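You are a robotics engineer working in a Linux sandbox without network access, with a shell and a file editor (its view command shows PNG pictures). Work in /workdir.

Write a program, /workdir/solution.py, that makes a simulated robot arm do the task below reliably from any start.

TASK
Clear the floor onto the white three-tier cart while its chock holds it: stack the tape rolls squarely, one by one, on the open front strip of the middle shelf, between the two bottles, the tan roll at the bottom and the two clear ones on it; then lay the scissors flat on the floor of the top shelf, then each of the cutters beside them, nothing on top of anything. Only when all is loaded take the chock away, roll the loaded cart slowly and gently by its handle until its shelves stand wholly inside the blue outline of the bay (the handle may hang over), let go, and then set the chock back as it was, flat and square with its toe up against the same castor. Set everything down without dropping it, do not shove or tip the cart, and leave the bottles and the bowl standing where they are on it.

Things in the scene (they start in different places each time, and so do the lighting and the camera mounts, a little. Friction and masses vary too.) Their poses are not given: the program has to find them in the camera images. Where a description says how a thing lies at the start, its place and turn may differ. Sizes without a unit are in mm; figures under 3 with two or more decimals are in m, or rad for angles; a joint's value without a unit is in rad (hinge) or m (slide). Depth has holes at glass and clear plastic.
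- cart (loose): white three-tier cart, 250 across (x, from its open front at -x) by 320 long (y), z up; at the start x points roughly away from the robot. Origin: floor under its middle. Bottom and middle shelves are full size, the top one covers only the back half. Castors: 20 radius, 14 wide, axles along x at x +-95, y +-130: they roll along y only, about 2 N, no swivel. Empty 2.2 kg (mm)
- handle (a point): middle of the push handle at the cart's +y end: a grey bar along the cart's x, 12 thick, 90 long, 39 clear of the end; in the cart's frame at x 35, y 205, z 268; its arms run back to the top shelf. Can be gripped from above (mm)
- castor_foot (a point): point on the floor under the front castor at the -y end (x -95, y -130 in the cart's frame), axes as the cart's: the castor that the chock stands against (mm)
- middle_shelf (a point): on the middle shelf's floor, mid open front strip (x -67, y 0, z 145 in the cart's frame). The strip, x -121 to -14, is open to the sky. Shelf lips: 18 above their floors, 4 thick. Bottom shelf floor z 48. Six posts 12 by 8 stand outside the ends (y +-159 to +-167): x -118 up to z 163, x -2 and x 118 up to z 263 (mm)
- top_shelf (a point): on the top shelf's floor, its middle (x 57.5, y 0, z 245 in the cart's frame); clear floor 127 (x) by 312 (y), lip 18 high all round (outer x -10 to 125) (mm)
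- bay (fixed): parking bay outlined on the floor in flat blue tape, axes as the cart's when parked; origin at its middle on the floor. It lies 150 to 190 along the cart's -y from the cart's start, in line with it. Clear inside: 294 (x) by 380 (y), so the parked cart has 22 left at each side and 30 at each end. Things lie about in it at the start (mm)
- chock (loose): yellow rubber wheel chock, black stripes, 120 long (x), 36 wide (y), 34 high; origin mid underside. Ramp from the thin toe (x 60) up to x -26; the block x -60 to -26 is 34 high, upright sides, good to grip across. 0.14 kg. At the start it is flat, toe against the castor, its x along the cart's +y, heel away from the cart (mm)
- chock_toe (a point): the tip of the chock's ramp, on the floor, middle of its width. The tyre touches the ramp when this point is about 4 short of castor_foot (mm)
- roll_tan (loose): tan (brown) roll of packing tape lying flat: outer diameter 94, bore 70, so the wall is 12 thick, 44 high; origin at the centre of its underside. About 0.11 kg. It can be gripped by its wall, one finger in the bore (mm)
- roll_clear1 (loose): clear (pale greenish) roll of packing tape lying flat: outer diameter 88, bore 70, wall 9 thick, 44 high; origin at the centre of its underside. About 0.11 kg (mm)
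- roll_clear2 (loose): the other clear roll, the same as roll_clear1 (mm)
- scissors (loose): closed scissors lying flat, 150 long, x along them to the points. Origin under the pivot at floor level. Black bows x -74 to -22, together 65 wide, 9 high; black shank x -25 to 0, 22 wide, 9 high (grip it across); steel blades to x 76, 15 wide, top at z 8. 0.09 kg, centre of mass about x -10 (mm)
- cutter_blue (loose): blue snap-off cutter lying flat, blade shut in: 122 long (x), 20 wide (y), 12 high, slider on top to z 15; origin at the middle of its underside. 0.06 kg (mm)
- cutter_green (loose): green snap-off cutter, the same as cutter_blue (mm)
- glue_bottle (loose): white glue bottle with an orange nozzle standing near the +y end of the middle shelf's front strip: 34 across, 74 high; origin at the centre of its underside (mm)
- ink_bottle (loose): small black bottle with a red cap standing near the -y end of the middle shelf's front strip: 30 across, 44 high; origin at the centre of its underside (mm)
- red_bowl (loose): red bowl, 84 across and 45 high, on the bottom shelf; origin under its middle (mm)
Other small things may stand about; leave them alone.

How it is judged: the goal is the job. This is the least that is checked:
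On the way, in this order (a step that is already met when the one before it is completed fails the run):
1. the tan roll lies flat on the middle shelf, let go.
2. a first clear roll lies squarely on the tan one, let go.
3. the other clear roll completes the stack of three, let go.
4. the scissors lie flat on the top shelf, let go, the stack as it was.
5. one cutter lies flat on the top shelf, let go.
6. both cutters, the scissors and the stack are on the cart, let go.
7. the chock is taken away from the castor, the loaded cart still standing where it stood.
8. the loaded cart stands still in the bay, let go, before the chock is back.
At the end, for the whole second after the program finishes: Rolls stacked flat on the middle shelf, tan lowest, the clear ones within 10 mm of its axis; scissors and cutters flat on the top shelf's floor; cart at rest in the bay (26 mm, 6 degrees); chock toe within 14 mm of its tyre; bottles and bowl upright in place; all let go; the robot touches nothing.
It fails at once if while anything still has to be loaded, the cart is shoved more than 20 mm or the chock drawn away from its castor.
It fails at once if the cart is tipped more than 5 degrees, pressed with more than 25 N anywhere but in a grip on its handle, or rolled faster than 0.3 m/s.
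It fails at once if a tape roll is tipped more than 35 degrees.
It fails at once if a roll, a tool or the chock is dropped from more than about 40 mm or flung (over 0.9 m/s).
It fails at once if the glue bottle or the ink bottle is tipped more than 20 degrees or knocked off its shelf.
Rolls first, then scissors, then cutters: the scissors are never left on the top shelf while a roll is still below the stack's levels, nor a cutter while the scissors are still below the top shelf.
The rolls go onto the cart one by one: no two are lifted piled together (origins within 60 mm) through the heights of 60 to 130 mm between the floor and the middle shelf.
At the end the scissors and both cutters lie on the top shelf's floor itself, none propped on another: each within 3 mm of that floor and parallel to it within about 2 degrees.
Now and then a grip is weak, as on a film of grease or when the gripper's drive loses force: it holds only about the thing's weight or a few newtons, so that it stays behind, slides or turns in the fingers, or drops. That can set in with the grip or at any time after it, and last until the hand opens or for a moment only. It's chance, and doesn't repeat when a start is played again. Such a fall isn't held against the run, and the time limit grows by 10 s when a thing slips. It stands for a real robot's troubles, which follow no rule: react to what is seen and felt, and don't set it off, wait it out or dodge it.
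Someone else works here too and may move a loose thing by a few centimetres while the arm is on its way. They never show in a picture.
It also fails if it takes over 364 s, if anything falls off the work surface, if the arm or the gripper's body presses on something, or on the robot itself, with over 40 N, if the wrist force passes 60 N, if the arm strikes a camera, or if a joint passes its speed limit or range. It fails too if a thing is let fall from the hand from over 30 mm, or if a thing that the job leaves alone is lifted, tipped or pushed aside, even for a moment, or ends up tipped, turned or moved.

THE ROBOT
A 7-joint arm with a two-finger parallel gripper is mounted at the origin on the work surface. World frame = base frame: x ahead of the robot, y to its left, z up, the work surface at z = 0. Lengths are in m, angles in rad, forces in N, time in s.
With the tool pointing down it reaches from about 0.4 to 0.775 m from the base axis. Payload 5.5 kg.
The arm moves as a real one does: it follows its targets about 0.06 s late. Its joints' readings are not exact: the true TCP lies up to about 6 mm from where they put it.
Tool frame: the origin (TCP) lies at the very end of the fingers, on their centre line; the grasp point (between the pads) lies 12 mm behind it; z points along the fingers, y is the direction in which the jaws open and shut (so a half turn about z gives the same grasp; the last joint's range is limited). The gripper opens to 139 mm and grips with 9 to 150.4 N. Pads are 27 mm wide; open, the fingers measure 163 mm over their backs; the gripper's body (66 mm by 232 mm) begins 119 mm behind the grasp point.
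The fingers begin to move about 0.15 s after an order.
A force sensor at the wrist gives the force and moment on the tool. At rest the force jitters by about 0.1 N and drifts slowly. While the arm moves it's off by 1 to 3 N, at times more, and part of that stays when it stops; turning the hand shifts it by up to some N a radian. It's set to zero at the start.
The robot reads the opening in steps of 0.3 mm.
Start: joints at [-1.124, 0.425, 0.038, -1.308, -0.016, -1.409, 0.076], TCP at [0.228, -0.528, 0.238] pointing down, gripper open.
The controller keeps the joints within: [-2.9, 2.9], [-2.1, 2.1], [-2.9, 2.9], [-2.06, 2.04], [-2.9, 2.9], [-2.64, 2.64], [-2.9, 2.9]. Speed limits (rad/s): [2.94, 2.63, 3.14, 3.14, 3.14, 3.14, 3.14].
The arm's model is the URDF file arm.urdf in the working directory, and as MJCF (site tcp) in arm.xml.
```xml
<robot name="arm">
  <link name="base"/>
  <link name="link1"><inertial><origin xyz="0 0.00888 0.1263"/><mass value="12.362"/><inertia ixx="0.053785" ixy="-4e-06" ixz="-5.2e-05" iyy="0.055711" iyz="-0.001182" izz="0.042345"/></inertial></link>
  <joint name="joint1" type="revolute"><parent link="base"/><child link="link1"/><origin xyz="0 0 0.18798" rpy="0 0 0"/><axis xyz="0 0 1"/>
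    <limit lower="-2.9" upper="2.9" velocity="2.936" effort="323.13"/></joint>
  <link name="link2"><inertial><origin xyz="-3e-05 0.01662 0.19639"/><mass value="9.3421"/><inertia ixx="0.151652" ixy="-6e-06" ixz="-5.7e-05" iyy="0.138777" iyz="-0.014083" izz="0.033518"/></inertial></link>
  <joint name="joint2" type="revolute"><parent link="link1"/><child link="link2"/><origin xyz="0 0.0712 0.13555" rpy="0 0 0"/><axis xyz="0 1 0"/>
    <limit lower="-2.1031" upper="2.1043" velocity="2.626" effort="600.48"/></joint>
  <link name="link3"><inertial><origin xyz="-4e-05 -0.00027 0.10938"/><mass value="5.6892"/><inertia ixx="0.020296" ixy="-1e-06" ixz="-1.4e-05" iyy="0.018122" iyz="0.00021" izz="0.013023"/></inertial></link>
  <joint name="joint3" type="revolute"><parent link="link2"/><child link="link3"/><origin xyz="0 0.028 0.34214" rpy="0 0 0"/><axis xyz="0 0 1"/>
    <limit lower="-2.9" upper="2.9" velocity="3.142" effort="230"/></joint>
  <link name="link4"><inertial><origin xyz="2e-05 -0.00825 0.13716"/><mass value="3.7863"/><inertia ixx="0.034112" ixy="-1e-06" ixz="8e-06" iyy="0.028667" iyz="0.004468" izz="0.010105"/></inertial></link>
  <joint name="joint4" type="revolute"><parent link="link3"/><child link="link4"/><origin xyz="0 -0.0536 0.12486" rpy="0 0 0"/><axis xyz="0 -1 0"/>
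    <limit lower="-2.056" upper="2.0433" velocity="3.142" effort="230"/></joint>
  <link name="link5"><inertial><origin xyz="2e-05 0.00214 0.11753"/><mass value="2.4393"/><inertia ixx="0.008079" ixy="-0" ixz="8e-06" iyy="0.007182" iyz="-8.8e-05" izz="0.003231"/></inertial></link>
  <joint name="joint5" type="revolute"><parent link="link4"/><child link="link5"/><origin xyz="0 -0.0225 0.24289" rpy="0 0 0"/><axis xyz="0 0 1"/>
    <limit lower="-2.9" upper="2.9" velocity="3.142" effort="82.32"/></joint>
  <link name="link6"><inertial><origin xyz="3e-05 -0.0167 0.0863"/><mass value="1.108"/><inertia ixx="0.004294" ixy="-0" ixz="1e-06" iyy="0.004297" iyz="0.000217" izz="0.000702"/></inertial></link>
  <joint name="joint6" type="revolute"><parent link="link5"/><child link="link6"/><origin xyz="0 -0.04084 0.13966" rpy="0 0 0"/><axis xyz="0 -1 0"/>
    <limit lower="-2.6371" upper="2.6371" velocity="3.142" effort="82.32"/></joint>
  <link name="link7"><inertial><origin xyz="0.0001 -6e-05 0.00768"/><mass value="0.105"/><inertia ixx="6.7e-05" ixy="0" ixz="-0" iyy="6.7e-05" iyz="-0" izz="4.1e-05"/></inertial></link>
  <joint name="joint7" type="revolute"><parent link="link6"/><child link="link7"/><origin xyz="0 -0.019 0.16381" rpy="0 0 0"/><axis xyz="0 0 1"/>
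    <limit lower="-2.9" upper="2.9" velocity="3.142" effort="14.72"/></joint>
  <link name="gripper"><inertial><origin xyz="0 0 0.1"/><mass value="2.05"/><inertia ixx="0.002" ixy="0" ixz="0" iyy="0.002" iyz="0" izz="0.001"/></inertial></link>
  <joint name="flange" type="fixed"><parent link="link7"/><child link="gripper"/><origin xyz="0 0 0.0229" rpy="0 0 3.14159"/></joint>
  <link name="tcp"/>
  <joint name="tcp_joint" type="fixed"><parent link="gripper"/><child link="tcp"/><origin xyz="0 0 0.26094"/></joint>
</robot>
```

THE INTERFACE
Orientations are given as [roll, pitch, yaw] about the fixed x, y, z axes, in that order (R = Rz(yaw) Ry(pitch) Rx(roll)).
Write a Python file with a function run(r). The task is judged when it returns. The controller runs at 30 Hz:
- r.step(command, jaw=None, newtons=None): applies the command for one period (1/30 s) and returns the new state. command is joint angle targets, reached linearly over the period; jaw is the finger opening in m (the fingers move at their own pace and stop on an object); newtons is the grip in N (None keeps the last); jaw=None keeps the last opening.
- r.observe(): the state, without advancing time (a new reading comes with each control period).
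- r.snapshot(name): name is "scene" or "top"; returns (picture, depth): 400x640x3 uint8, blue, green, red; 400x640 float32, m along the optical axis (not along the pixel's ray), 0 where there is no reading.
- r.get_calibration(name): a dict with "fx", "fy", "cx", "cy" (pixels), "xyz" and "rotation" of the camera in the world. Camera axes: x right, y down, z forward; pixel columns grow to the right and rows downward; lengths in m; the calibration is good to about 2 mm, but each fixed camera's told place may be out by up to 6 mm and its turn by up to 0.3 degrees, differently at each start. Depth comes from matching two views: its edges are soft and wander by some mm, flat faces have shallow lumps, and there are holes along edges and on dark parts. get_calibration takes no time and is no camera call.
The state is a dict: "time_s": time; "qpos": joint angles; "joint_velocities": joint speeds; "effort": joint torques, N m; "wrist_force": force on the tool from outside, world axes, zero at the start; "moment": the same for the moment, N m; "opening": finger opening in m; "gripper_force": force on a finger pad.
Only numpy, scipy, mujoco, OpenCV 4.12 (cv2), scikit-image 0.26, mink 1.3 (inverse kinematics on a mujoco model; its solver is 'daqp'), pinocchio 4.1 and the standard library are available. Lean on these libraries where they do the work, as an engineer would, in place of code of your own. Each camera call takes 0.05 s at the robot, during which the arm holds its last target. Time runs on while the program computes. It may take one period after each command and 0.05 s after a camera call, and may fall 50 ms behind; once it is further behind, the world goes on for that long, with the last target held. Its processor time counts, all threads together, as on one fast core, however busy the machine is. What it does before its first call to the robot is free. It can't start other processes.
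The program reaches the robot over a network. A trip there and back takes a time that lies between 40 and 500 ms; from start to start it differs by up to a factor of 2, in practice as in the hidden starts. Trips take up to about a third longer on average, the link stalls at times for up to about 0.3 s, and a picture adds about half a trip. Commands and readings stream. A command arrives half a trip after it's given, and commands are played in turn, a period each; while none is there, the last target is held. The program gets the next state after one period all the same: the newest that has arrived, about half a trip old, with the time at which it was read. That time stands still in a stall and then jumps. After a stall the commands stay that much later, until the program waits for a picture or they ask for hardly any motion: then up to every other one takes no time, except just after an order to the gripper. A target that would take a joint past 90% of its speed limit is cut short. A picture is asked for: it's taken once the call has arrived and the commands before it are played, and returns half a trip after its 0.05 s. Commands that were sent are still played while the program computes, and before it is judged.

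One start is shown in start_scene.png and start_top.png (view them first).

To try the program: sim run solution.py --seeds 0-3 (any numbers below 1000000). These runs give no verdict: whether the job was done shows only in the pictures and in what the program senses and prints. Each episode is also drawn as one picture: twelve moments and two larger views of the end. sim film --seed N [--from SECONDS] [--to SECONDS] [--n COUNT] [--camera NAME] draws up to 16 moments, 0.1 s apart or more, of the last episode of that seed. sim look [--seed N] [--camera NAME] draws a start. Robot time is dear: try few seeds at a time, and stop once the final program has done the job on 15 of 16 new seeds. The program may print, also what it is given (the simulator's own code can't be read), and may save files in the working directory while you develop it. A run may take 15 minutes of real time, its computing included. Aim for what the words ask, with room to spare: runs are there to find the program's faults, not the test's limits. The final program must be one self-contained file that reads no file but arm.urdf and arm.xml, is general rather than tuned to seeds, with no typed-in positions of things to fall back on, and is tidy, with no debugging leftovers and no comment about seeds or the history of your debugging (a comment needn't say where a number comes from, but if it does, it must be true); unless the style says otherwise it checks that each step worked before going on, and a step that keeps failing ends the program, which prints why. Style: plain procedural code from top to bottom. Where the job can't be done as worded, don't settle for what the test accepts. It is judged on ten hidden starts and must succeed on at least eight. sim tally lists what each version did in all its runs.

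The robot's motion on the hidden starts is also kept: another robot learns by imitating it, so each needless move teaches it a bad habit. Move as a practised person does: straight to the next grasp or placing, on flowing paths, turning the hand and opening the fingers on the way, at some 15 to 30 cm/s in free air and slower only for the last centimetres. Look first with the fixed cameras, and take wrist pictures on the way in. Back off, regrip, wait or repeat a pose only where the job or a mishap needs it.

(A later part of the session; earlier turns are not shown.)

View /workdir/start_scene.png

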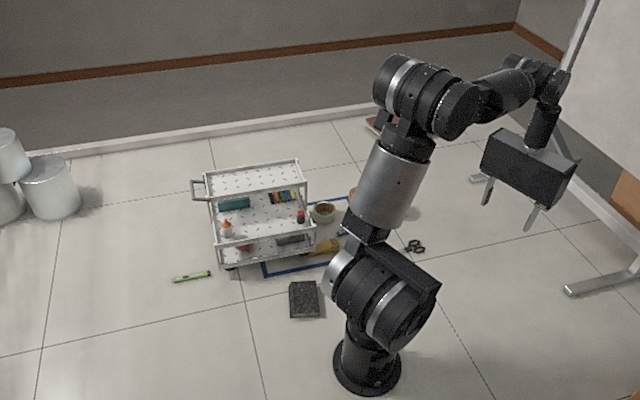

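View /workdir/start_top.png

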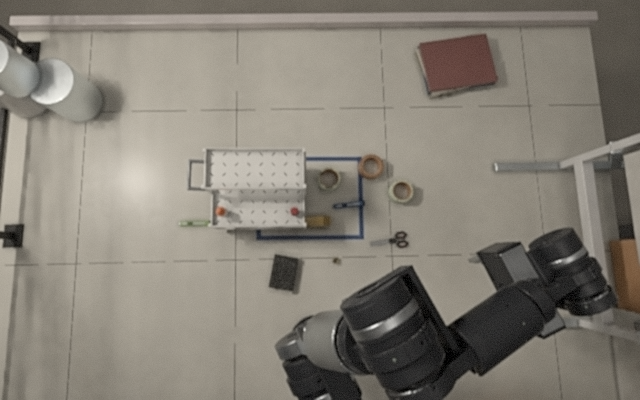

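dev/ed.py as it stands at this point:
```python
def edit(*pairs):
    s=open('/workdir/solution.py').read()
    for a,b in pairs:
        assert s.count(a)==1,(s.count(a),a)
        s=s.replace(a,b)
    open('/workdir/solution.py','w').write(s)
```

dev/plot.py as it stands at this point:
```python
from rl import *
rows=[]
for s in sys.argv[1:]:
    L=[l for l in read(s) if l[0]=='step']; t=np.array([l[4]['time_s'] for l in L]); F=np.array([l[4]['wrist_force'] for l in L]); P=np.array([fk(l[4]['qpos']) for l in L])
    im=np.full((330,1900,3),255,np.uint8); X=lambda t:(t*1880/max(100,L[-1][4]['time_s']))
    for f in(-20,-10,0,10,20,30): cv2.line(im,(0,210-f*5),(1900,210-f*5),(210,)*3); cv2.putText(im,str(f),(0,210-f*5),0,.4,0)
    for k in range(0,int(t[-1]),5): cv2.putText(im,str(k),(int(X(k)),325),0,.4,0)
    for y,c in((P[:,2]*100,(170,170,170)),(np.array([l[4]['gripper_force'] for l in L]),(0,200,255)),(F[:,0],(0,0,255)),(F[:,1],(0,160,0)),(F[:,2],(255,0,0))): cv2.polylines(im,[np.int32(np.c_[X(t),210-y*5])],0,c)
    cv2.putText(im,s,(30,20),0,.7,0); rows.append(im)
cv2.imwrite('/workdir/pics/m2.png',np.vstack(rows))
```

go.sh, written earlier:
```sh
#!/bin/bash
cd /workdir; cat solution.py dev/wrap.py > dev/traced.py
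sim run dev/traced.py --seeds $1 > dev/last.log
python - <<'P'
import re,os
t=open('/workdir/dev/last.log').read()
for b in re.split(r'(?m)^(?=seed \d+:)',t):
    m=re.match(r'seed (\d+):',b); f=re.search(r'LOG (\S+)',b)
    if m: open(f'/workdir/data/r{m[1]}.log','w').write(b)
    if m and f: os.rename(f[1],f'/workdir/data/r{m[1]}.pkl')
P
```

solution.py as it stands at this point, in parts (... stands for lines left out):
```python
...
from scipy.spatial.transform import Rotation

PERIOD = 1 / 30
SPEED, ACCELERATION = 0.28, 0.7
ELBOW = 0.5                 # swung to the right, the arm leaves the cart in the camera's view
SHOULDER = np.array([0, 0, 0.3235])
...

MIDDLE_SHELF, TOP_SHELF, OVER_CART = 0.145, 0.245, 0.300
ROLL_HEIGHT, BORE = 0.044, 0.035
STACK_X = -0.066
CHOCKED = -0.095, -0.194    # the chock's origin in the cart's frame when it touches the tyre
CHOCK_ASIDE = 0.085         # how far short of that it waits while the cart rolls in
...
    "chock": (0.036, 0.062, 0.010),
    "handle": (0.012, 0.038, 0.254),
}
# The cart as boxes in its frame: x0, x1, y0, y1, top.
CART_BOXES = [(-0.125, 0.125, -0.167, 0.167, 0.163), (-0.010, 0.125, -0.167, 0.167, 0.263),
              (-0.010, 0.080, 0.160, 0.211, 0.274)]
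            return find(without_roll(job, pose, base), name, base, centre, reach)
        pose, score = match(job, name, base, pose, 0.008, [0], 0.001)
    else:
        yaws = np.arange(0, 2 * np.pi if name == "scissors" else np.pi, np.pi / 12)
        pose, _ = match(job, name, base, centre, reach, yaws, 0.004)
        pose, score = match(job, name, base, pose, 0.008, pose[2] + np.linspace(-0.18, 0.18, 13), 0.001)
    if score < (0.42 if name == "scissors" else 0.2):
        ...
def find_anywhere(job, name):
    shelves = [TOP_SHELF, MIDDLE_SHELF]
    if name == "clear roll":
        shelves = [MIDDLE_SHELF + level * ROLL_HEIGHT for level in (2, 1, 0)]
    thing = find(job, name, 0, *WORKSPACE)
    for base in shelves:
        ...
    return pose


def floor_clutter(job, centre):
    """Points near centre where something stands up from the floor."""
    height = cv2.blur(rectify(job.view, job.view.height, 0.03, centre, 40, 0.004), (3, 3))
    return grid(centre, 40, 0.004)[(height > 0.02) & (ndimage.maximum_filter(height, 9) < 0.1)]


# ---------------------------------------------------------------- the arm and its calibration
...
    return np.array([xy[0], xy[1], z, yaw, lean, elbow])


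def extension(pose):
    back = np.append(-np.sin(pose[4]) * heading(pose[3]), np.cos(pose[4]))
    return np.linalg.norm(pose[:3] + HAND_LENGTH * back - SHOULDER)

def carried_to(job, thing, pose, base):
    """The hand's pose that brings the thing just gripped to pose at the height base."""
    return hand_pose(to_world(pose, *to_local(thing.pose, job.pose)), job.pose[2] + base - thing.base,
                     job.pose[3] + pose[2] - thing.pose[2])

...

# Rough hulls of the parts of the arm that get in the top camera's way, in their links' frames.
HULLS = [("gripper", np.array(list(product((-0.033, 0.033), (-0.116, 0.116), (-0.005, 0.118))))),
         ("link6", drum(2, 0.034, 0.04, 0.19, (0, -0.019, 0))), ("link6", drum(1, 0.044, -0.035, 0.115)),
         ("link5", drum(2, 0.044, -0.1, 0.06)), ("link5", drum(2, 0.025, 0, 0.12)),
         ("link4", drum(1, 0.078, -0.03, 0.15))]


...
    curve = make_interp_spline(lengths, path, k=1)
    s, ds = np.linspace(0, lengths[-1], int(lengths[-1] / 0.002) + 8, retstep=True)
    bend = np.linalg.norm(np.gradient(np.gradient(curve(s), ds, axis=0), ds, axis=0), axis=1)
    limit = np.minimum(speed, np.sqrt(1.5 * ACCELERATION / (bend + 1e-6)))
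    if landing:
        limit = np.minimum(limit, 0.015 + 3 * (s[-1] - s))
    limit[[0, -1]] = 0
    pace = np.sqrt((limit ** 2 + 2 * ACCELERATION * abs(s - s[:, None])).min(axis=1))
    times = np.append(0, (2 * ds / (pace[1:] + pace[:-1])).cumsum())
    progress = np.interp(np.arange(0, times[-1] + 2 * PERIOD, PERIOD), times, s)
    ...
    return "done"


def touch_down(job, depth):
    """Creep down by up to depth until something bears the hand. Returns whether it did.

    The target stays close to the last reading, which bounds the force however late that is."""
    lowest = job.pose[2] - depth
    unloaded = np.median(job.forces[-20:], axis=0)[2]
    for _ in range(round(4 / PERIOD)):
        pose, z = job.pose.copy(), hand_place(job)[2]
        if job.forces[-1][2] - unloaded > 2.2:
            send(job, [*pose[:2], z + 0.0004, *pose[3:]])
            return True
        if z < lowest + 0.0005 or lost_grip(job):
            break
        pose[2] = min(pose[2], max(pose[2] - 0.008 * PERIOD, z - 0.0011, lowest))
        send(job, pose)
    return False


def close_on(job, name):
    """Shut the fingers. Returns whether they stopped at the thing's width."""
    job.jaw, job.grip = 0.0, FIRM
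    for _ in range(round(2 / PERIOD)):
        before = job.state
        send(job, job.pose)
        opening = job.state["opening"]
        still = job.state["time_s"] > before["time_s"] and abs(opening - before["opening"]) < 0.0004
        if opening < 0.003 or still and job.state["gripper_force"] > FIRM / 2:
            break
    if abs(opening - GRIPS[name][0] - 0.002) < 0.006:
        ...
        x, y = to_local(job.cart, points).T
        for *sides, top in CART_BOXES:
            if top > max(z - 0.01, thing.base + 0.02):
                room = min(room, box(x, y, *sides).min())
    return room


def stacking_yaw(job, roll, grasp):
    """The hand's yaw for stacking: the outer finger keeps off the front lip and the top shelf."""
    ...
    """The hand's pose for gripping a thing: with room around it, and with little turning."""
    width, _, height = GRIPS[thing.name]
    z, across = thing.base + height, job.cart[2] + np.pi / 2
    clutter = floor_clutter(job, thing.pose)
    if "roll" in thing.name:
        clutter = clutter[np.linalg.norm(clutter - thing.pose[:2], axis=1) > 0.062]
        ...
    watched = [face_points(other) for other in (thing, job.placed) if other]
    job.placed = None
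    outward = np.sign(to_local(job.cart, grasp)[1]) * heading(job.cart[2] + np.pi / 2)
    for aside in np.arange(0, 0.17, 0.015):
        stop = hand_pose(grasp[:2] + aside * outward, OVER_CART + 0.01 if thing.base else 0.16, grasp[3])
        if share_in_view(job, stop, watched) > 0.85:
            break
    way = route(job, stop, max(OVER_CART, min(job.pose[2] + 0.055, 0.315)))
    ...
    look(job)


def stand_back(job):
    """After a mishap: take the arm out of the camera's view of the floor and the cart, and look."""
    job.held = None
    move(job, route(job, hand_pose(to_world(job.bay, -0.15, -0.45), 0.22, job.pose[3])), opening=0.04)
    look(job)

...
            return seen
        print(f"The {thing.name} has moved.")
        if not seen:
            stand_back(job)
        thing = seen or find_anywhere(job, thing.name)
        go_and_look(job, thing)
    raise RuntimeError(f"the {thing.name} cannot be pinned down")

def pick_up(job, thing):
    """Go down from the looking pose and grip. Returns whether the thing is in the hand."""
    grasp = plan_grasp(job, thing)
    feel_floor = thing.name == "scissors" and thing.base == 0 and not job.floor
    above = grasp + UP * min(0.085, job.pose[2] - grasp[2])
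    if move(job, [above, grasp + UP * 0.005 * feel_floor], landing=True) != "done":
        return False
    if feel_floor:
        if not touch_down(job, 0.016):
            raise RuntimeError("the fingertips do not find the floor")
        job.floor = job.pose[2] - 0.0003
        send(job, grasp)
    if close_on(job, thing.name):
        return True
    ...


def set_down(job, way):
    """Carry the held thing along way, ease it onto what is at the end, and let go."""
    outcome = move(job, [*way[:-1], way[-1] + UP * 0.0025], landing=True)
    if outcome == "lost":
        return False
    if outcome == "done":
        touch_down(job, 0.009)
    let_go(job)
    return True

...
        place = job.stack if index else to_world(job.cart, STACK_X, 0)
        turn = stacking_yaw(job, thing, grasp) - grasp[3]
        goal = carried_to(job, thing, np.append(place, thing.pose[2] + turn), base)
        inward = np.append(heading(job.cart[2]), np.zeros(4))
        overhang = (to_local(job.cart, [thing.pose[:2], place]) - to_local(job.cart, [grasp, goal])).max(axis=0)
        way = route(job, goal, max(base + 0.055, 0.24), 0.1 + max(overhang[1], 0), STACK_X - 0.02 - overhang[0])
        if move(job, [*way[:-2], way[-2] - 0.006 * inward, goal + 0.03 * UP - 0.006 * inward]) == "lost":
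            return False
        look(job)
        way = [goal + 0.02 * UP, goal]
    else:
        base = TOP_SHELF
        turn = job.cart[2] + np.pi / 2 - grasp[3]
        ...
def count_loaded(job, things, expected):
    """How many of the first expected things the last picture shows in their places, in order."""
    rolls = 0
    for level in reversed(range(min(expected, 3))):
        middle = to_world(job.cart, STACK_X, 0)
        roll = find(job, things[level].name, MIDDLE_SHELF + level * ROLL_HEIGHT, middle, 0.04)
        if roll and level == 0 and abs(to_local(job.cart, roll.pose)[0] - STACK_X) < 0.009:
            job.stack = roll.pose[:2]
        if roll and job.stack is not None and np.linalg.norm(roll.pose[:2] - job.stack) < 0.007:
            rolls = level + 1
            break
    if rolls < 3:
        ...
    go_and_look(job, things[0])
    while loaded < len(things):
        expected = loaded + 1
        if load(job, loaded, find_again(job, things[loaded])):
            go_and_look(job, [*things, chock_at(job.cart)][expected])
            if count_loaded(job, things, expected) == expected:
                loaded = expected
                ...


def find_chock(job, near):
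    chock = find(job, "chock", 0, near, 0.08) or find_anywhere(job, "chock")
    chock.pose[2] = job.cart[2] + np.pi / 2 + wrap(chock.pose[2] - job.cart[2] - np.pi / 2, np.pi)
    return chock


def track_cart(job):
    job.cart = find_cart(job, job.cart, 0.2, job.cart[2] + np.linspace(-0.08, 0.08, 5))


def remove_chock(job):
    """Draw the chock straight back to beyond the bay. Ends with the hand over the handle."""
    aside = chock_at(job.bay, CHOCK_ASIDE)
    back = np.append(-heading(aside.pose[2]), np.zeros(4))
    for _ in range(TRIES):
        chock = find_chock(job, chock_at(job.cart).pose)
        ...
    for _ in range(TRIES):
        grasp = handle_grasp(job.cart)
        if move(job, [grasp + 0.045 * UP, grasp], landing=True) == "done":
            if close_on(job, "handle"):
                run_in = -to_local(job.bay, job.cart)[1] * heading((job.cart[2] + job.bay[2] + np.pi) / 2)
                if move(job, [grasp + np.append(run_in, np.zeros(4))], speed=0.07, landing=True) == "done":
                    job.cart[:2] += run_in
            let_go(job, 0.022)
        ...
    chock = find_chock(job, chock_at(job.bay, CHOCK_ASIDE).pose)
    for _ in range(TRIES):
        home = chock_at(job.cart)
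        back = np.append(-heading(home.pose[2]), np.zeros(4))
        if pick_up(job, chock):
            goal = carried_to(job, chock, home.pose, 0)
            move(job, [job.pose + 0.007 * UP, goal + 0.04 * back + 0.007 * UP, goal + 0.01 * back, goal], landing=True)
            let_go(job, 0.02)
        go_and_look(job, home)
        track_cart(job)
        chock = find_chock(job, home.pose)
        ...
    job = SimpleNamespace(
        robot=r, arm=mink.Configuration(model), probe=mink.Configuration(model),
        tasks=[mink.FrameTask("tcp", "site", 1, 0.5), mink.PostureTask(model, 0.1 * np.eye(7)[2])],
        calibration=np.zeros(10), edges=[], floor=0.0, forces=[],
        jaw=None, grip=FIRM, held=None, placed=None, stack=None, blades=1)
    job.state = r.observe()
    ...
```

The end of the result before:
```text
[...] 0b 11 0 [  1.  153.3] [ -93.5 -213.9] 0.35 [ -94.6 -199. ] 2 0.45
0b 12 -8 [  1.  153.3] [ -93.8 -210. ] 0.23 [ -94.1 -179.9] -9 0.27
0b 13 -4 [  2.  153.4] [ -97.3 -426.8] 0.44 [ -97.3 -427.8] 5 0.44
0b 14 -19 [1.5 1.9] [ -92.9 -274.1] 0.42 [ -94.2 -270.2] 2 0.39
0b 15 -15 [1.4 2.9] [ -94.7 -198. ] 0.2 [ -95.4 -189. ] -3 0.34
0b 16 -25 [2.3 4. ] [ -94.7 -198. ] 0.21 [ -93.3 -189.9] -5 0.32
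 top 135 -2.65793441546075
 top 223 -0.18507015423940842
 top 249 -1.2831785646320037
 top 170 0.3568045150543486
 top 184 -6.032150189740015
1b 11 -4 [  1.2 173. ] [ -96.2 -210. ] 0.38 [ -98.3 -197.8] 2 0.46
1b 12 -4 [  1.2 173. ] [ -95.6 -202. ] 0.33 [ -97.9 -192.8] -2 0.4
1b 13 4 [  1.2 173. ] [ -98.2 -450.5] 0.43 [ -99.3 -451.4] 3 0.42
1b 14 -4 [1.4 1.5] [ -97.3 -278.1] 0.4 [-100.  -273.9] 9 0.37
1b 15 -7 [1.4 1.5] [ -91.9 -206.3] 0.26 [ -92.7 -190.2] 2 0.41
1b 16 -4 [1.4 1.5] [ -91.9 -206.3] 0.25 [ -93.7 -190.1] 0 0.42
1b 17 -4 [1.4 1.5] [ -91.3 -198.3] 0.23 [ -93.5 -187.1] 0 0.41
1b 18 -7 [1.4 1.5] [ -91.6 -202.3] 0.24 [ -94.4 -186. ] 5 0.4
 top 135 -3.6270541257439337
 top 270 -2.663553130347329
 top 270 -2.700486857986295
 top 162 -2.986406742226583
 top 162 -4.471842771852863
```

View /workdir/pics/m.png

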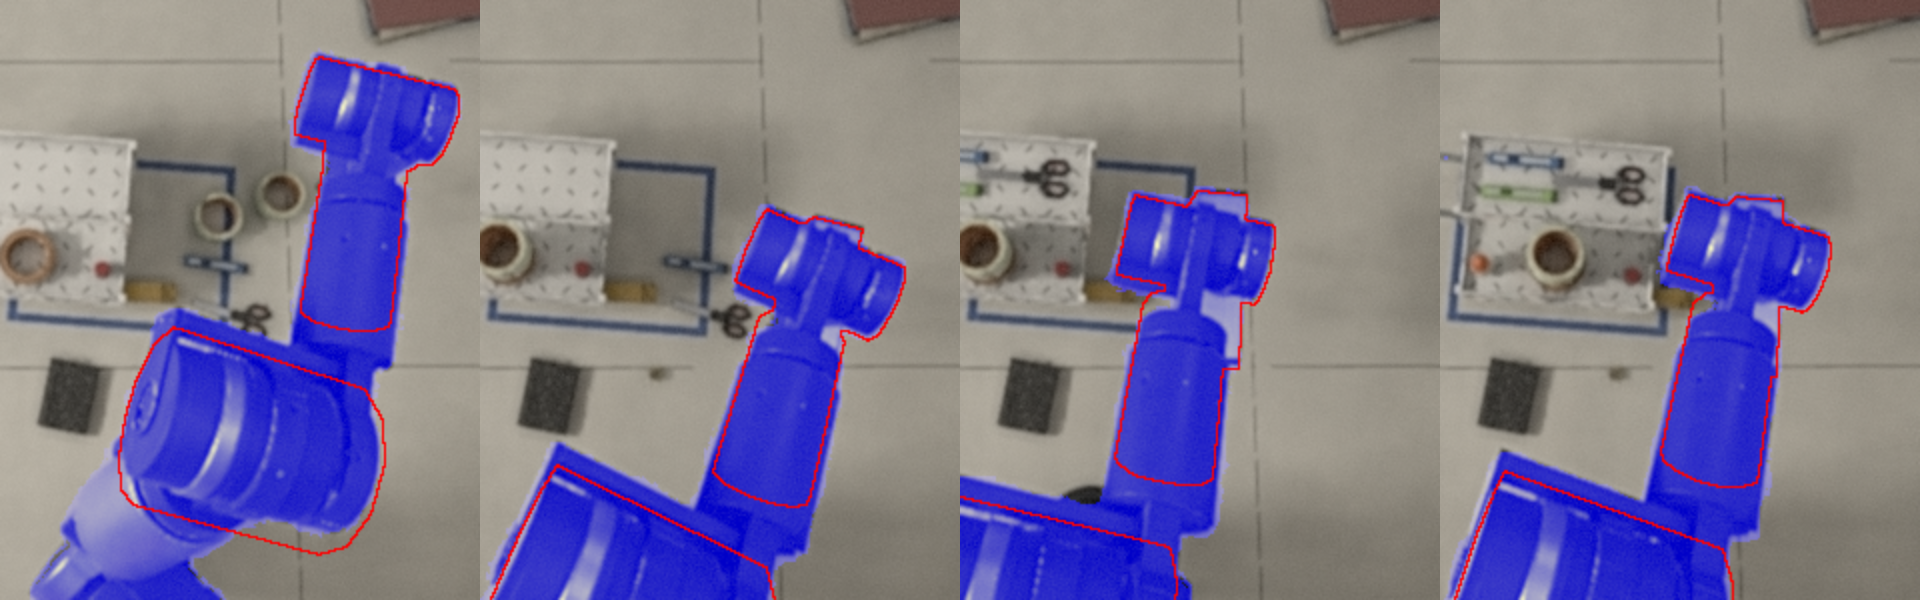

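```bash
cd /workdir/dev; python - <<'E'
from ed import edit
edit(("drum(1, 0.044, -0.035, 0.115)","drum(1, 0.047, -0.035, 0.118)"),("drum(2, 0.044, -0.1, 0.06)","drum(2, 0.049, -0.17, 0.06)"),("drum(1, 0.078, -0.03, 0.15)","drum(1, 0.09, -0.03, 0.15)"),
("share_in_view(job, stop, watched) > 0.85","share_in_view(job, stop, watched) > (0.98 if thing.name == \"chock\" else 0.8)"),
("np.arange(0, 0.17, 0.015)","np.arange(0, 0.19, 0.015)"),
("OVER_CART + 0.01 if thing.base else 0.16,","OVER_CART + 0.01 if thing.base else 0.17,"),
('''    else:
        yaws = np.arange(0, 2''','''    elif name == "chock":
        square = job.cart[2] + np.pi / 2
        pose, _ = match(job, "whole chock", base, centre, reach, square + np.linspace(-1.5, 1.5, 21), 0.004)
        pose, _ = match(job, "whole chock", base, pose, 0.006, pose[2] + np.linspace(-0.12, 0.12, 9), 0.002)
        pose, score = match(job, name, base, pose, 0.03, [pose[2]], 0.001)
    else:
        yaws = np.arange(0, 2'''),
('''def floor_clutter(job, centre):
    """Points near centre where something stands up from the floor."""
    height = cv2.blur(rectify(job.view, job.view.height, 0.03, centre, 40, 0.004), (3, 3))
    return grid(centre, 40, 0.004)[(height > 0.02) & (ndimage.maximum_filter(height, 9) < 0.1)]
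''','''def clutter_around(job, thing):
    """Points near a thing where something small stands up from the level it lies on."""
    height = rectify(job.view, job.view.height, thing.base + 0.03, thing.pose, 40, 0.004) - thing.base
    height = cv2.blur(height, (3, 3))
    return grid(thing.pose, 40, 0.004)[(height > 0.02) & (ndimage.maximum_filter(height, 9) < 0.085)]
'''),("floor_clutter(job, thing.pose)","clutter_around(job, thing)"),
('''                room = min(room, box(x, y, *sides).min())
''','''                room = min(room, box(x, y, *sides).min())
    if thing.base in SHELF_FLOORS:
        room = min(room, -box(*to_local(job.cart, fingers).T, *SHELF_FLOORS[thing.base]).max())
'''),("# The cart as boxes","SHELF_FLOORS = {MIDDLE_SHELF: (-0.121, -0.014, -0.156, 0.156), TOP_SHELF: (-0.006, 0.121, -0.156, 0.156)}\n# The cart as boxes"),
('''def touch_down(job, depth):
    """Creep down by up to depth until something bears the hand. Returns whether it did.

    The target stays close to the last reading, which bounds the force however late that is."""
    lowest = job.pose[2] - depth
    unloaded = np.median(job.forces[-20:], axis=0)[2]
    for _ in range(round(4 / PERIOD)):
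        pose, z = job.pose.copy(), hand_place(job)[2]
        if job.forces[-1][2] - unloaded > 2.2:
            send(job, [*pose[:2], z + 0.0004, *pose[3:]])
            return True
        if z < lowest + 0.0005 or lost_grip(job):
            break
        pose[2] = min(pose[2], max(pose[2] - 0.008 * PERIOD, z - 0.0011, lowest))
        send(job, pose)
    return False
''','''def feel_floor(job):
    """Creep down until the fingertips touch the floor, and measure the hand's height from there.

    The target stays close to the last reading, which bounds the force however late that is."""
    unloaded = np.median(job.forces[-20:], axis=0)[2]
    for _ in range(round(8 / PERIOD)):
        pose, z = job.pose.copy(), hand_place(job)[2]
        if job.forces[-1][2] - unloaded > 3:
            job.floor, job.floor_felt = job.floor + z, True
            return
        pose[2] = min(pose[2], max(pose[2] - 0.008 * PERIOD, z - 0.0008))
        send(job, pose)
    raise RuntimeError("the fingertips do not find the floor")
'''),("floor=0.0, forces","floor=0.0, floor_felt=False, forces"),
('''    feel_floor = thing.name == "scissors" and thing.base == 0 and not job.floor
''','''    unsure = grasp[2] < 0.0055 and not job.floor_felt
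'''),("grasp + UP * 0.005 * feel_floor]","grasp + UP * 0.004 * unsure]"),
('''    if feel_floor:
        if not touch_down(job, 0.016):
            raise RuntimeError("the fingertips do not find the floor")
        job.floor = job.pose[2] - 0.0003
''','''    if unsure:
        feel_floor(job)
'''),
('''    job.jaw, job.grip = 0.0, FIRM
''','''    job.jaw, job.grip = 0.0, grip
    hold(job, 0.33)
'''),("def close_on(job, name):","def close_on(job, name, grip=FIRM):"),("> FIRM / 2:","> grip / 2:"),
('''    """Carry the held thing along way, ease it onto what is at the end, and let go."""
    outcome = move(job, [*way[:-1], way[-1] + UP * 0.0025], landing=True)
    if outcome == "lost":
        return False
    if outcome == "done":
        touch_down(job, 0.009)
''','''    """Carry the held thing along way and let go of it. Returns whether it stayed in the hand.

    The arm is very stiff, so it stops a hair above the surface instead of pressing on it."""
    if move(job, [*way[:-1], way[-1] + UP * 0.001], landing=True) == "lost":
        return False
'''),
('''        inward = np.append(heading(job.cart[2]), np.zeros(4))
''',''),
('''        if move(job, [*way[:-2], way[-2] - 0.006 * inward, goal + 0.03 * UP - 0.006 * inward]) == "lost":
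            return False
        look(job)
        way = [goal + 0.02 * UP, goal]
''','''        way[-2] = way[-2] + level(-0.004 * heading(job.cart[2]))
        if index == 0:      # the strip is a close fit, and here the camera sees the hand well
            if move(job, [*way[:-1], [*way[-2][:2], goal[2] + 0.035, *goal[3:]]]) == "lost":
                return False
            look(job)
            way = [goal + 0.02 * UP, goal]
'''),
("def extension(pose):",'''def level(xy):
    """A level displacement of the hand's pose."""
    return np.append(xy, np.zeros(4))


def extension(pose):'''),
("for level in (2, 1, 0)]","for tier in (2, 1, 0)]"),("[MIDDLE_SHELF + level * ROLL_HEIGHT for","[MIDDLE_SHELF + tier * ROLL_HEIGHT for"),
("for level in reversed","for tier in reversed"),("things[level].name, MIDDLE_SHELF + level *","things[tier].name, MIDDLE_SHELF + tier *"),("and level == 0","and tier == 0"),("rolls = level + 1","rolls = tier + 1"),
("STACK_X = -0.066","STACK_X = -0.067"),("and abs(to_local(job.cart, roll.pose)[0] - STACK_X) < 0.009","and abs(to_local(job.cart, roll.pose)[0] - STACK_X) < 0.010"),
('''    chock = find(job, "chock", 0, near, 0.08) or find_anywhere(job, "chock")
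    chock.pose[2] = job.cart[2] + np.pi / 2 + wrap(chock.pose[2] - job.cart[2] - np.pi / 2, np.pi)
    return chock
''','''    return find(job, "chock", 0, near, 0.08) or find_anywhere(job, "chock")
'''),
('''    job.cart = find_cart(job, job.cart, 0.2, job.cart[2] + np.linspace(-0.08, 0.08, 5))
''','''    """Find the cart again. While it is in line with the bay, the long tape gives its yaw best."""
    job.cart = find_cart(job, job.cart, 0.2, job.cart[2] + np.linspace(-0.08, 0.08, 5))
    if abs(job.cart[2] - job.bay[2]) < 0.035:
        job.cart = match(job, "cart", 0, job.cart, 0.005, [job.bay[2]], 0.001)[0]
'''),
("back = np.append(-heading(aside.pose[2]), np.zeros(4))","back = level(-heading(aside.pose[2]))"),
("back = np.append(-heading(home.pose[2]), np.zeros(4))","back = level(-heading(home.pose[2]))"),
('close_on(job, "handle")','close_on(job, "handle", FIRM / 2)'),
("[grasp + np.append(run_in, np.zeros(4))], speed=0.07, landing=True)","[grasp + level(run_in)], speed=0.07)"),
('''            move(job, [job.pose + 0.007 * UP, goal + 0.04 * back + 0.007 * UP, goal + 0.01 * back, goal], landing=True)
            let_go(job, 0.02)
''','''            set_down(job, [job.pose + 0.006 * UP, goal + 0.04 * back + 0.006 * UP,
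                           goal + 0.012 * back + 0.0015 * UP, goal])
'''),
("SPEED, ACCELERATION = 0.28, 0.7","SPEED, RAMP = 0.28, 0.4     # m/s in free air; seconds taken to get up to speed"),
("    limit = np.minimum(speed, np.sqrt(1.5 * ACCELERATION","    acceleration = speed / RAMP\n    limit = np.minimum(speed, np.sqrt(1.5 * acceleration"),("2 * ACCELERATION","2 * acceleration"),
('''    return hand_pose(to_world(pose, *to_local(thing.pose, job.pose)), job.pose[2] + base - thing.base,''','''    return hand_pose(to_world(pose, *to_local(thing.pose, job.pose)), job.pose[2] + base - thing.base,'''),
('''        if load(job, loaded, find_again(job, things[loaded])):
''','''        thing = things[loaded] = find_again(job, things[loaded])
        if load(job, loaded, thing):
'''),
('''        stand_back(job)
        loaded = count_loaded(job, things, expected)
        if loaded < expected:
''','''        left_behind = thing.base == 0 and job.placed is not None and np.linalg.norm(job.pose[:2] - thing.pose[:2]) < 0.1
        stand_back(job)
        loaded = count_loaded(job, things, expected)
        if loaded < expected:
''') if 0 else ("TRIES = 4","TRIES = 4"))
E
sed -i "s/^_trace('touch_down'.*/_trace('feel_floor',lambda j,a,o:(round(j.floor*1e3,1),))\n_trace('let_go',lambda j,a,o:('peak',round(np.max(j.forces[-40:],0)[2],1),'err',(hand_place(j)-j.pose[:3])*1e3))/" wrap.py; ./go.sh 2-4; cat last.log | uniq | grep -v calibrate; python plot.py 2 3 4
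```

View /workdir/pics/m2.png

```text
seed 2: ran (83.94 s, 1.43 s of it while the program computed)
  peaks (forces smoothed over 0.04 s; joint_speed as a share of its limit): {'wrist_N': 21.3, 'joint_speed': 0.39}; upsets: ['roll_tan was moved 19 mm at 2.7 s']
  printed:
    LOG /workdir/data/run_335204921.pkl
      0.0 find_cart [541. 135. -65.] 
      0.0 find clear roll 0 [  12.1 -585.5] 4
      0.0 find clear roll 0 [ 164.4 -277.9] 4
      0.0 find blue cutter 0 [   6.7 -334.3] 82
      0.0 find green cutter 0 [-42.9 320.9] 72
      0.0 find tan roll 0 [ 106.2 -431. ] 4
      0.0 find scissors 0 [ -88.6 -378.6] 90
      2.9 go_and_look tan roll [-36.8 -18. ]
      2.9 find tan roll 0 [ 123.6 -436.9] 4
    The tan roll has moved.
      3.6 go_and_look tan roll [-37.  -18.4]
      3.6 find tan roll 0 [ 122.6 -436. ] 4
      6.0 close_on tan roll True 13.4 29 yaw -64 at [  87.1 -456.5] err [ 0.  -0.1  0.1]
     10.8 let_go peak 0.4 err [ 0.1 -0.   0. ]
     13.8 go_and_look clear roll [-39.4   2.7]
     13.8 find tan roll 0.145 [-64.    0.2] 4
     13.8 find clear roll 0 [  11.9 -583.5] 4
     16.2 close_on clear roll True 10.3 28 yaw 86 at [ -27.6 -583.5] err [ 0.1 -0.1  0.1]
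     20.4 let_go peak -0.0 err [-0.  0.  0.]
     22.9 go_and_look clear roll [-44.3 -72.3]
     22.9 find clear roll 0.189 [-64.1   2.2] 4
     22.9 find clear roll 0 [ 164.4 -277.9] 4
     25.5 close_on clear roll True 9.3 27 yaw 86 at [ 124.9 -277.9] err [ 0.1 -0.   0.1]
     29.6 let_go peak 0.2 err [0. 0. 0.]
     32.1 go_and_look scissors [ -3.4 -53. ]
     32.1 find clear roll 0.233 [-63.1   2.3] 4
     32.1 find scissors 0 [ -88.7 -377.6] 90
     36.7 feel_floor -1.5
     37.2 close_on scissors True 21.6 30 yaw 87 at [ -88.6 -385.6] err [-0.7  0.3 -1. ]
     40.8 let_go peak 0.6 err [ 0.  -0.1  0. ]
     42.9 go_and_look blue cutter [ -3.9 -59.8]
     42.9 find clear roll 0.233 [-63.1   2.3] 4
     42.9 find scissors 0.245 [ 59.5 -57.9] 90
     42.9 find blue cutter 0 [   6.7 -334.3] 82
     45.7 close_on blue cutter True 19.9 30 yaw 78 at [   6.7 -334.3] err [ 0.1 -0.1  0.1]
     49.5 let_go peak 1.2 err [-0.   0.   0.1]
     51.6 go_and_look green cutter [-0.   0.5]
     51.6 find clear roll 0.233 [-63.2   3.3] 4
     51.6 find scissors 0.245 [ 59.4 -56.9] 90
     51.6 find blue cutter 0.245 [85.4 63.1] 92
     51.6 find green cutter 0 [-43.9 319.8] 72
     54.1 close_on green cutter True 19.6 30 yaw 68 at [-43.9 319.8] err [0.1 0.1 0.1]
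     57.6 let_go peak 0.9 err [-0.   0.2  0. ]
     60.0 go_and_look chock [  -8.6 -132.7]
     60.0 find clear roll 0.233 [-62.2   3.3] 4
     60.0 find scissors 0.245 [ 59.4 -56.9] 90
     60.0 find blue cutter 0.245 [85.6 61.1] 92
     60.0 find green cutter 0.245 [32.4 63.1] 90
     60.0 find chock 0 [ -96.8 -197.1] 85
     62.6 close_on chock True 37.4 28 yaw 81 at [-100.7 -239.9] err [ 0.1 -0.   0.1]
     65.0 let_go peak 0.4 err [0.4 0.4 0.1]
     68.8 find_cart [541. 135. -58.] [  0.5 162.5]
     68.8 find chock 0 [ -95.2 -446.5] 93
     70.8 close_on handle True 11.7 15 yaw -4 at [ 32. 205.] err [ 0.1  0.1 -0. ]
     74.0 let_go peak 8.0 err [-0.1 -0.1 -0. ]
     77.1 go_and_look chock [ -0.2 -42.9]
     77.1 find_cart [530.4 -26.2 -61. ] [0.4 1. ]
     77.1 find chock 0 [ -94.2 -283.9] 93
     79.7 close_on chock True 36.0 30 yaw 90 at [ -91.6 -326.8] err [ 0.1 -0.1  0.1]
     80.6 move touched [ 419.7 -265.2   13.4 1505.8    0.   423.4]
     81.0 let_go peak 16.2 err [0.6 0.1 0.1]
     82.1 go_and_look chock [ -4.7 -72.8]
     82.1 find_cart [530.4 -26.2 -65. ] [0.4 1. ]
     82.1 find chock 0 [ -90.5 -201.7] 88
    The cart is loaded, parked and chocked.
seed 3: ran (81.96 s, 1.47 s of it while the program computed)
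  peaks (forces smoothed over 0.04 s; joint_speed as a share of its limit): {'wrist_N': 24.33, 'joint_speed': 0.39}; upsets: ['roll_tan was moved 25 mm at 2.5 s']
  printed:
    LOG /workdir/data/run_348234639.pkl
      0.0 find_cart [524. 144.  11.] 
      0.0 find clear roll 0 [ -31.8 -553.6] -1
      0.0 find clear roll 0 [  86.5 -468.3] -1
      0.0 find blue cutter 0 [-93.5 322.3] 97
      0.0 find green cutter 0 [ -38.8 -269.5] 86
      0.0 find tan roll 0 [ 103.9 -292.5] -1
      0.0 find scissors 0 [-156.5 -390.8] 57
      3.1 go_and_look tan roll [-34.4 -81.8]
      3.1 find tan roll 0 [  90.2 -269.3] -1
    The tan roll has moved.
      3.9 go_and_look tan roll [-34.6 -81.7]
      3.9 find tan roll 0 [  89.3 -268.3] -1
      6.1 close_on tan roll True 13.4 34 yaw -59 at [  53.7 -288.8] err [ 0.  -0.1  0.1]
     10.7 let_go peak 0.7 err [ 0. -0.  0.]
     13.7 go_and_look clear roll [-39.5  -0.4]
     13.7 find tan roll 0.145 [-64.   1.] -1
     13.7 find clear roll 0 [ -31.8 -553.6] -1
     15.9 close_on clear roll True 9.9 31 yaw 91 at [ -71.3 -553.6] err [ 0.1 -0.1  0.1]
     19.8 let_go peak -0.2 err [ 0.1 -0.2  0.1]
     22.6 go_and_look clear roll [-39.3 -15.4]
     22.6 find clear roll 0.189 [-63.    2.9] -1
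     22.6 find clear roll 0 [  86.5 -467.3] -1
     24.8 close_on clear roll True 10.3 31 yaw 91 at [  47.  -467.3] err [ 0.1 -0.   0.1]
     28.7 let_go peak -0.3 err [ 0.1 -0.1  0.1]
     31.4 go_and_look scissors [ -3.4 -66.9]
     31.4 find clear roll 0.233 [-62.9   3.9] -1
     31.4 find scissors 0 [-155.5 -389.9] 57
     35.3 feel_floor -1.4
     35.8 close_on scissors True 21.6 30 yaw 58 at [-159.8 -396.6] err [-0.6  0.5 -0.9]
     39.4 let_go peak 0.7 err [-0.  -0.   0.1]
     41.4 go_and_look green cutter [   0.6 -100. ]
     41.4 find clear roll 0.233 [-63.    2.9] -1
     41.4 find scissors 0.245 [ 59.5 -57. ] 89
     41.4 find green cutter 0 [ -39.8 -270.5] 84
     43.9 close_on green cutter True 19.9 30 yaw 85 at [ -41.3 -285.4] err [ 0.1 -0.   0.1]
     47.6 let_go peak 0.6 err [-0.  -0.   0.1]
     49.8 go_and_look blue cutter [-0.5  0.9]
     49.8 find clear roll 0.233 [-62.9   3.9] -1
     49.8 find scissors 0.245 [ 59.5 -57. ] 89
     49.8 find green cutter 0.245 [85.6 66. ] 91
     49.8 find blue cutter 0 [-91.6 317.3] 96
     52.1 close_on blue cutter True 19.6 30 yaw 97 at [-91.6 317.3] err [ 0.1 -0.   0.1]
     55.4 let_go peak 0.8 err [-0. -0.  0.]
     57.8 go_and_look chock [   2. -148.]
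     57.8 find clear roll 0.233 [-62.9   3.9] -1
     57.8 find scissors 0.245 [ 59.5 -57. ] 89
     57.8 find green cutter 0.245 [85.6 67. ] 91
     57.8 find blue cutter 0.245 [32.5 63. ] 91
     57.8 find chock 0 [ -97. -196.] 87
     60.4 close_on chock True 36.7 29 yaw 87 at [ -99.6 -238.9] err [ 0.1 -0.   0.1]
     62.8 let_go peak 0.1 err [0.4 0.4 0.1]
     66.6 find_cart [523. 144.  25.] [  1.1 174.5]
     66.6 find chock 0 [ -96.1 -458.5] 93
     68.6 close_on handle True 11.7 15 yaw 1 at [ 32. 205.] err [0.1 0.1 0. ]
     71.9 let_go peak 6.7 err [-0.2 -0.4 -0.1]
     74.9 go_and_look chock [  3.2 -42.9]
     74.9 find_cart [525.4 -29.5  14. ] [1.1 1. ]
     74.9 find chock 0 [ -96.1 -285. ] 93
     77.4 close_on chock True 36.0 30 yaw 94 at [ -93.6 -327.9] err [ 0.1 -0.1  0.1]
     79.1 let_go peak 0.2 err [ 0.1  0.1 -0. ]
     80.2 go_and_look chock [  1. -73.]
     80.2 find_cart [525.4 -26.5  14. ] [1.1 4. ]
     80.2 find chock 0 [-103.1 -198.9] 111
    The chock is not square against the castor.
    Stopped: the hand cannot get at the chock.
seed 4: ran (83.2 s, 1.44 s of it while the program computed)
  peaks (forces smoothed over 0.04 s; joint_speed as a share of its limit): {'wrist_N': 25.79, 'joint_speed': 0.39}
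  printed:
    LOG /workdir/data/run_324831595.pkl
      0.0 find_cart [542. 177. -74.] 
      0.0 find clear roll 0 [  61.8 -252.3] 4
      0.0 find clear roll 0 [ 166.7 -375.3] 4
      0.0 find blue cutter 0 [-44.3 259.5] 89
      0.0 find green cutter 0 [ -19.6 -407.4] 106
      0.0 find tan roll 0 [  -2.5 -579.6] 4
      0.0 find scissors 0 [-117.4 -384.2] 87
      2.4 go_and_look tan roll [-36.8 -18.4]
      2.4 find tan roll 0 [  -2.7 -576.6] 4
      4.8 close_on tan roll True 12.7 31 yaw -64 at [ -38.2 -597.1] err [-0.  -0.1 -0. ]
      9.8 let_go peak 0.7 err [ 0.1 -0.1  0. ]
     12.7 go_and_look clear roll [-44.6 -72.1]
     12.7 find tan roll 0.145 [-62.1   1.3] 4
     12.7 find clear roll 0 [ 167.7 -375.2] 4
     15.0 close_on clear roll True 10.3 29 yaw 86 at [ 128.2 -375.2] err [ 0.1 -0.1  0.1]
     19.1 let_go peak 0.6 err [0.  0.  0.1]
     21.5 go_and_look clear roll [ -47.8 -117. ]
     21.5 find clear roll 0.189 [-61.2   2.4] 4
     21.5 find clear roll 0 [  60.7 -251.4] 4
     23.9 close_on clear roll True 9.9 35 yaw 86 at [  21.2 -251.4] err [ 0.1 -0.1  0.1]
     27.9 let_go peak 6.9 err [0.2 0.  0.2]
     30.6 go_and_look scissors [ -7.2 -97.8]
     30.6 find clear roll 0.233 [-62.2   3.3] 4
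     30.6 find scissors 0 [-117.4 -384.2] 87
     34.9 feel_floor -1.5
     35.4 close_on scissors True 21.6 30 yaw 83 at [-117.8 -392.1] err [-0.6  0.4 -1. ]
     39.1 let_go peak 0.7 err [-0.  -0.2  0.1]
     41.4 go_and_look green cutter [ -4.2 -59.9]
     41.4 find clear roll 0.233 [-62.2   3.3] 4
     41.4 find scissors 0.245 [ 59.5 -57.9] 89
     41.4 find green cutter 0 [ -20.8 -404.4] 107
     44.0 close_on green cutter True 19.9 30 yaw 103 at [ -20.8 -404.4] err [ 0.  -0.2  0.1]
     47.9 let_go peak 0.6 err [0.  0.  0.1]
     49.9 go_and_look blue cutter [0.6 5.2]
     49.9 find clear roll 0.233 [-62.2   3.3] 4
     49.9 find scissors 0.245 [ 60.5 -57.8] 87
     49.9 find green cutter 0.245 [84.3 65. ] 91
     49.9 find blue cutter 0 [-43.7 251.6] 89
     52.3 close_on blue cutter True 19.6 30 yaw 85 at [-43.4 266.6] err [0.1 0.  0.1]
     55.6 let_go peak 1.3 err [-0.   0.1  0. ]
     58.2 go_and_look chock [ -12.5 -177.7]
     58.2 find clear roll 0.233 [-62.2   3.3] 4
     58.2 find scissors 0.245 [ 59.5 -57.9] 89
     58.2 find green cutter 0.245 [85.5 62.1] 91
     58.2 find blue cutter 0.245 [30.7 45. ] 91
     58.2 find chock 0 [-100.  -194.3] 93
     60.9 close_on chock True 36.0 30 yaw 89 at [ -97.4 -237.3] err [ 0.1 -0.1  0.1]
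     63.3 let_go peak 1.4 err [0.5 0.3 0.1]
     67.1 find_cart [541. 178. -59.] [  0.9 174. ]
     67.1 find chock 0 [ -93.5 -458.9] 92
     69.2 close_on handle True 11.7 15 yaw -4 at [ 32. 205.] err [-0.   0.1 -0. ]
     72.6 let_go peak 19.9 err [ 0.1  0.2 -0. ]
     75.6 go_and_look chock [ -2.8 -57.9]
     75.6 find_cart [528.9   5.4 -78. ] [0.9 1. ]
     75.6 find chock 0 [ -93.5 -285.8] 92
     78.4 close_on chock True 36.0 30 yaw 88 at [ -92.2 -328.8] err [ 0.1 -0.1  0.1]
     80.2 let_go peak 0.0 err [-0.  -0.1  0. ]
     81.4 go_and_look chock [  -7.2 -102.8]
     81.4 find_cart [528.9   6.4 -78. ] [0.8 2. ]
     81.4 find chock 0 [ -91.1 -191.7] 90
    The cart is loaded, parked and chocked.
seed 2 drawn, picture: /workdir/pics/film_20_2.png
seed 3 drawn, picture: /workdir/pics/film_20_3.png
seed 4 drawn, picture: /workdir/pics/film_20_4.png
3 run
```

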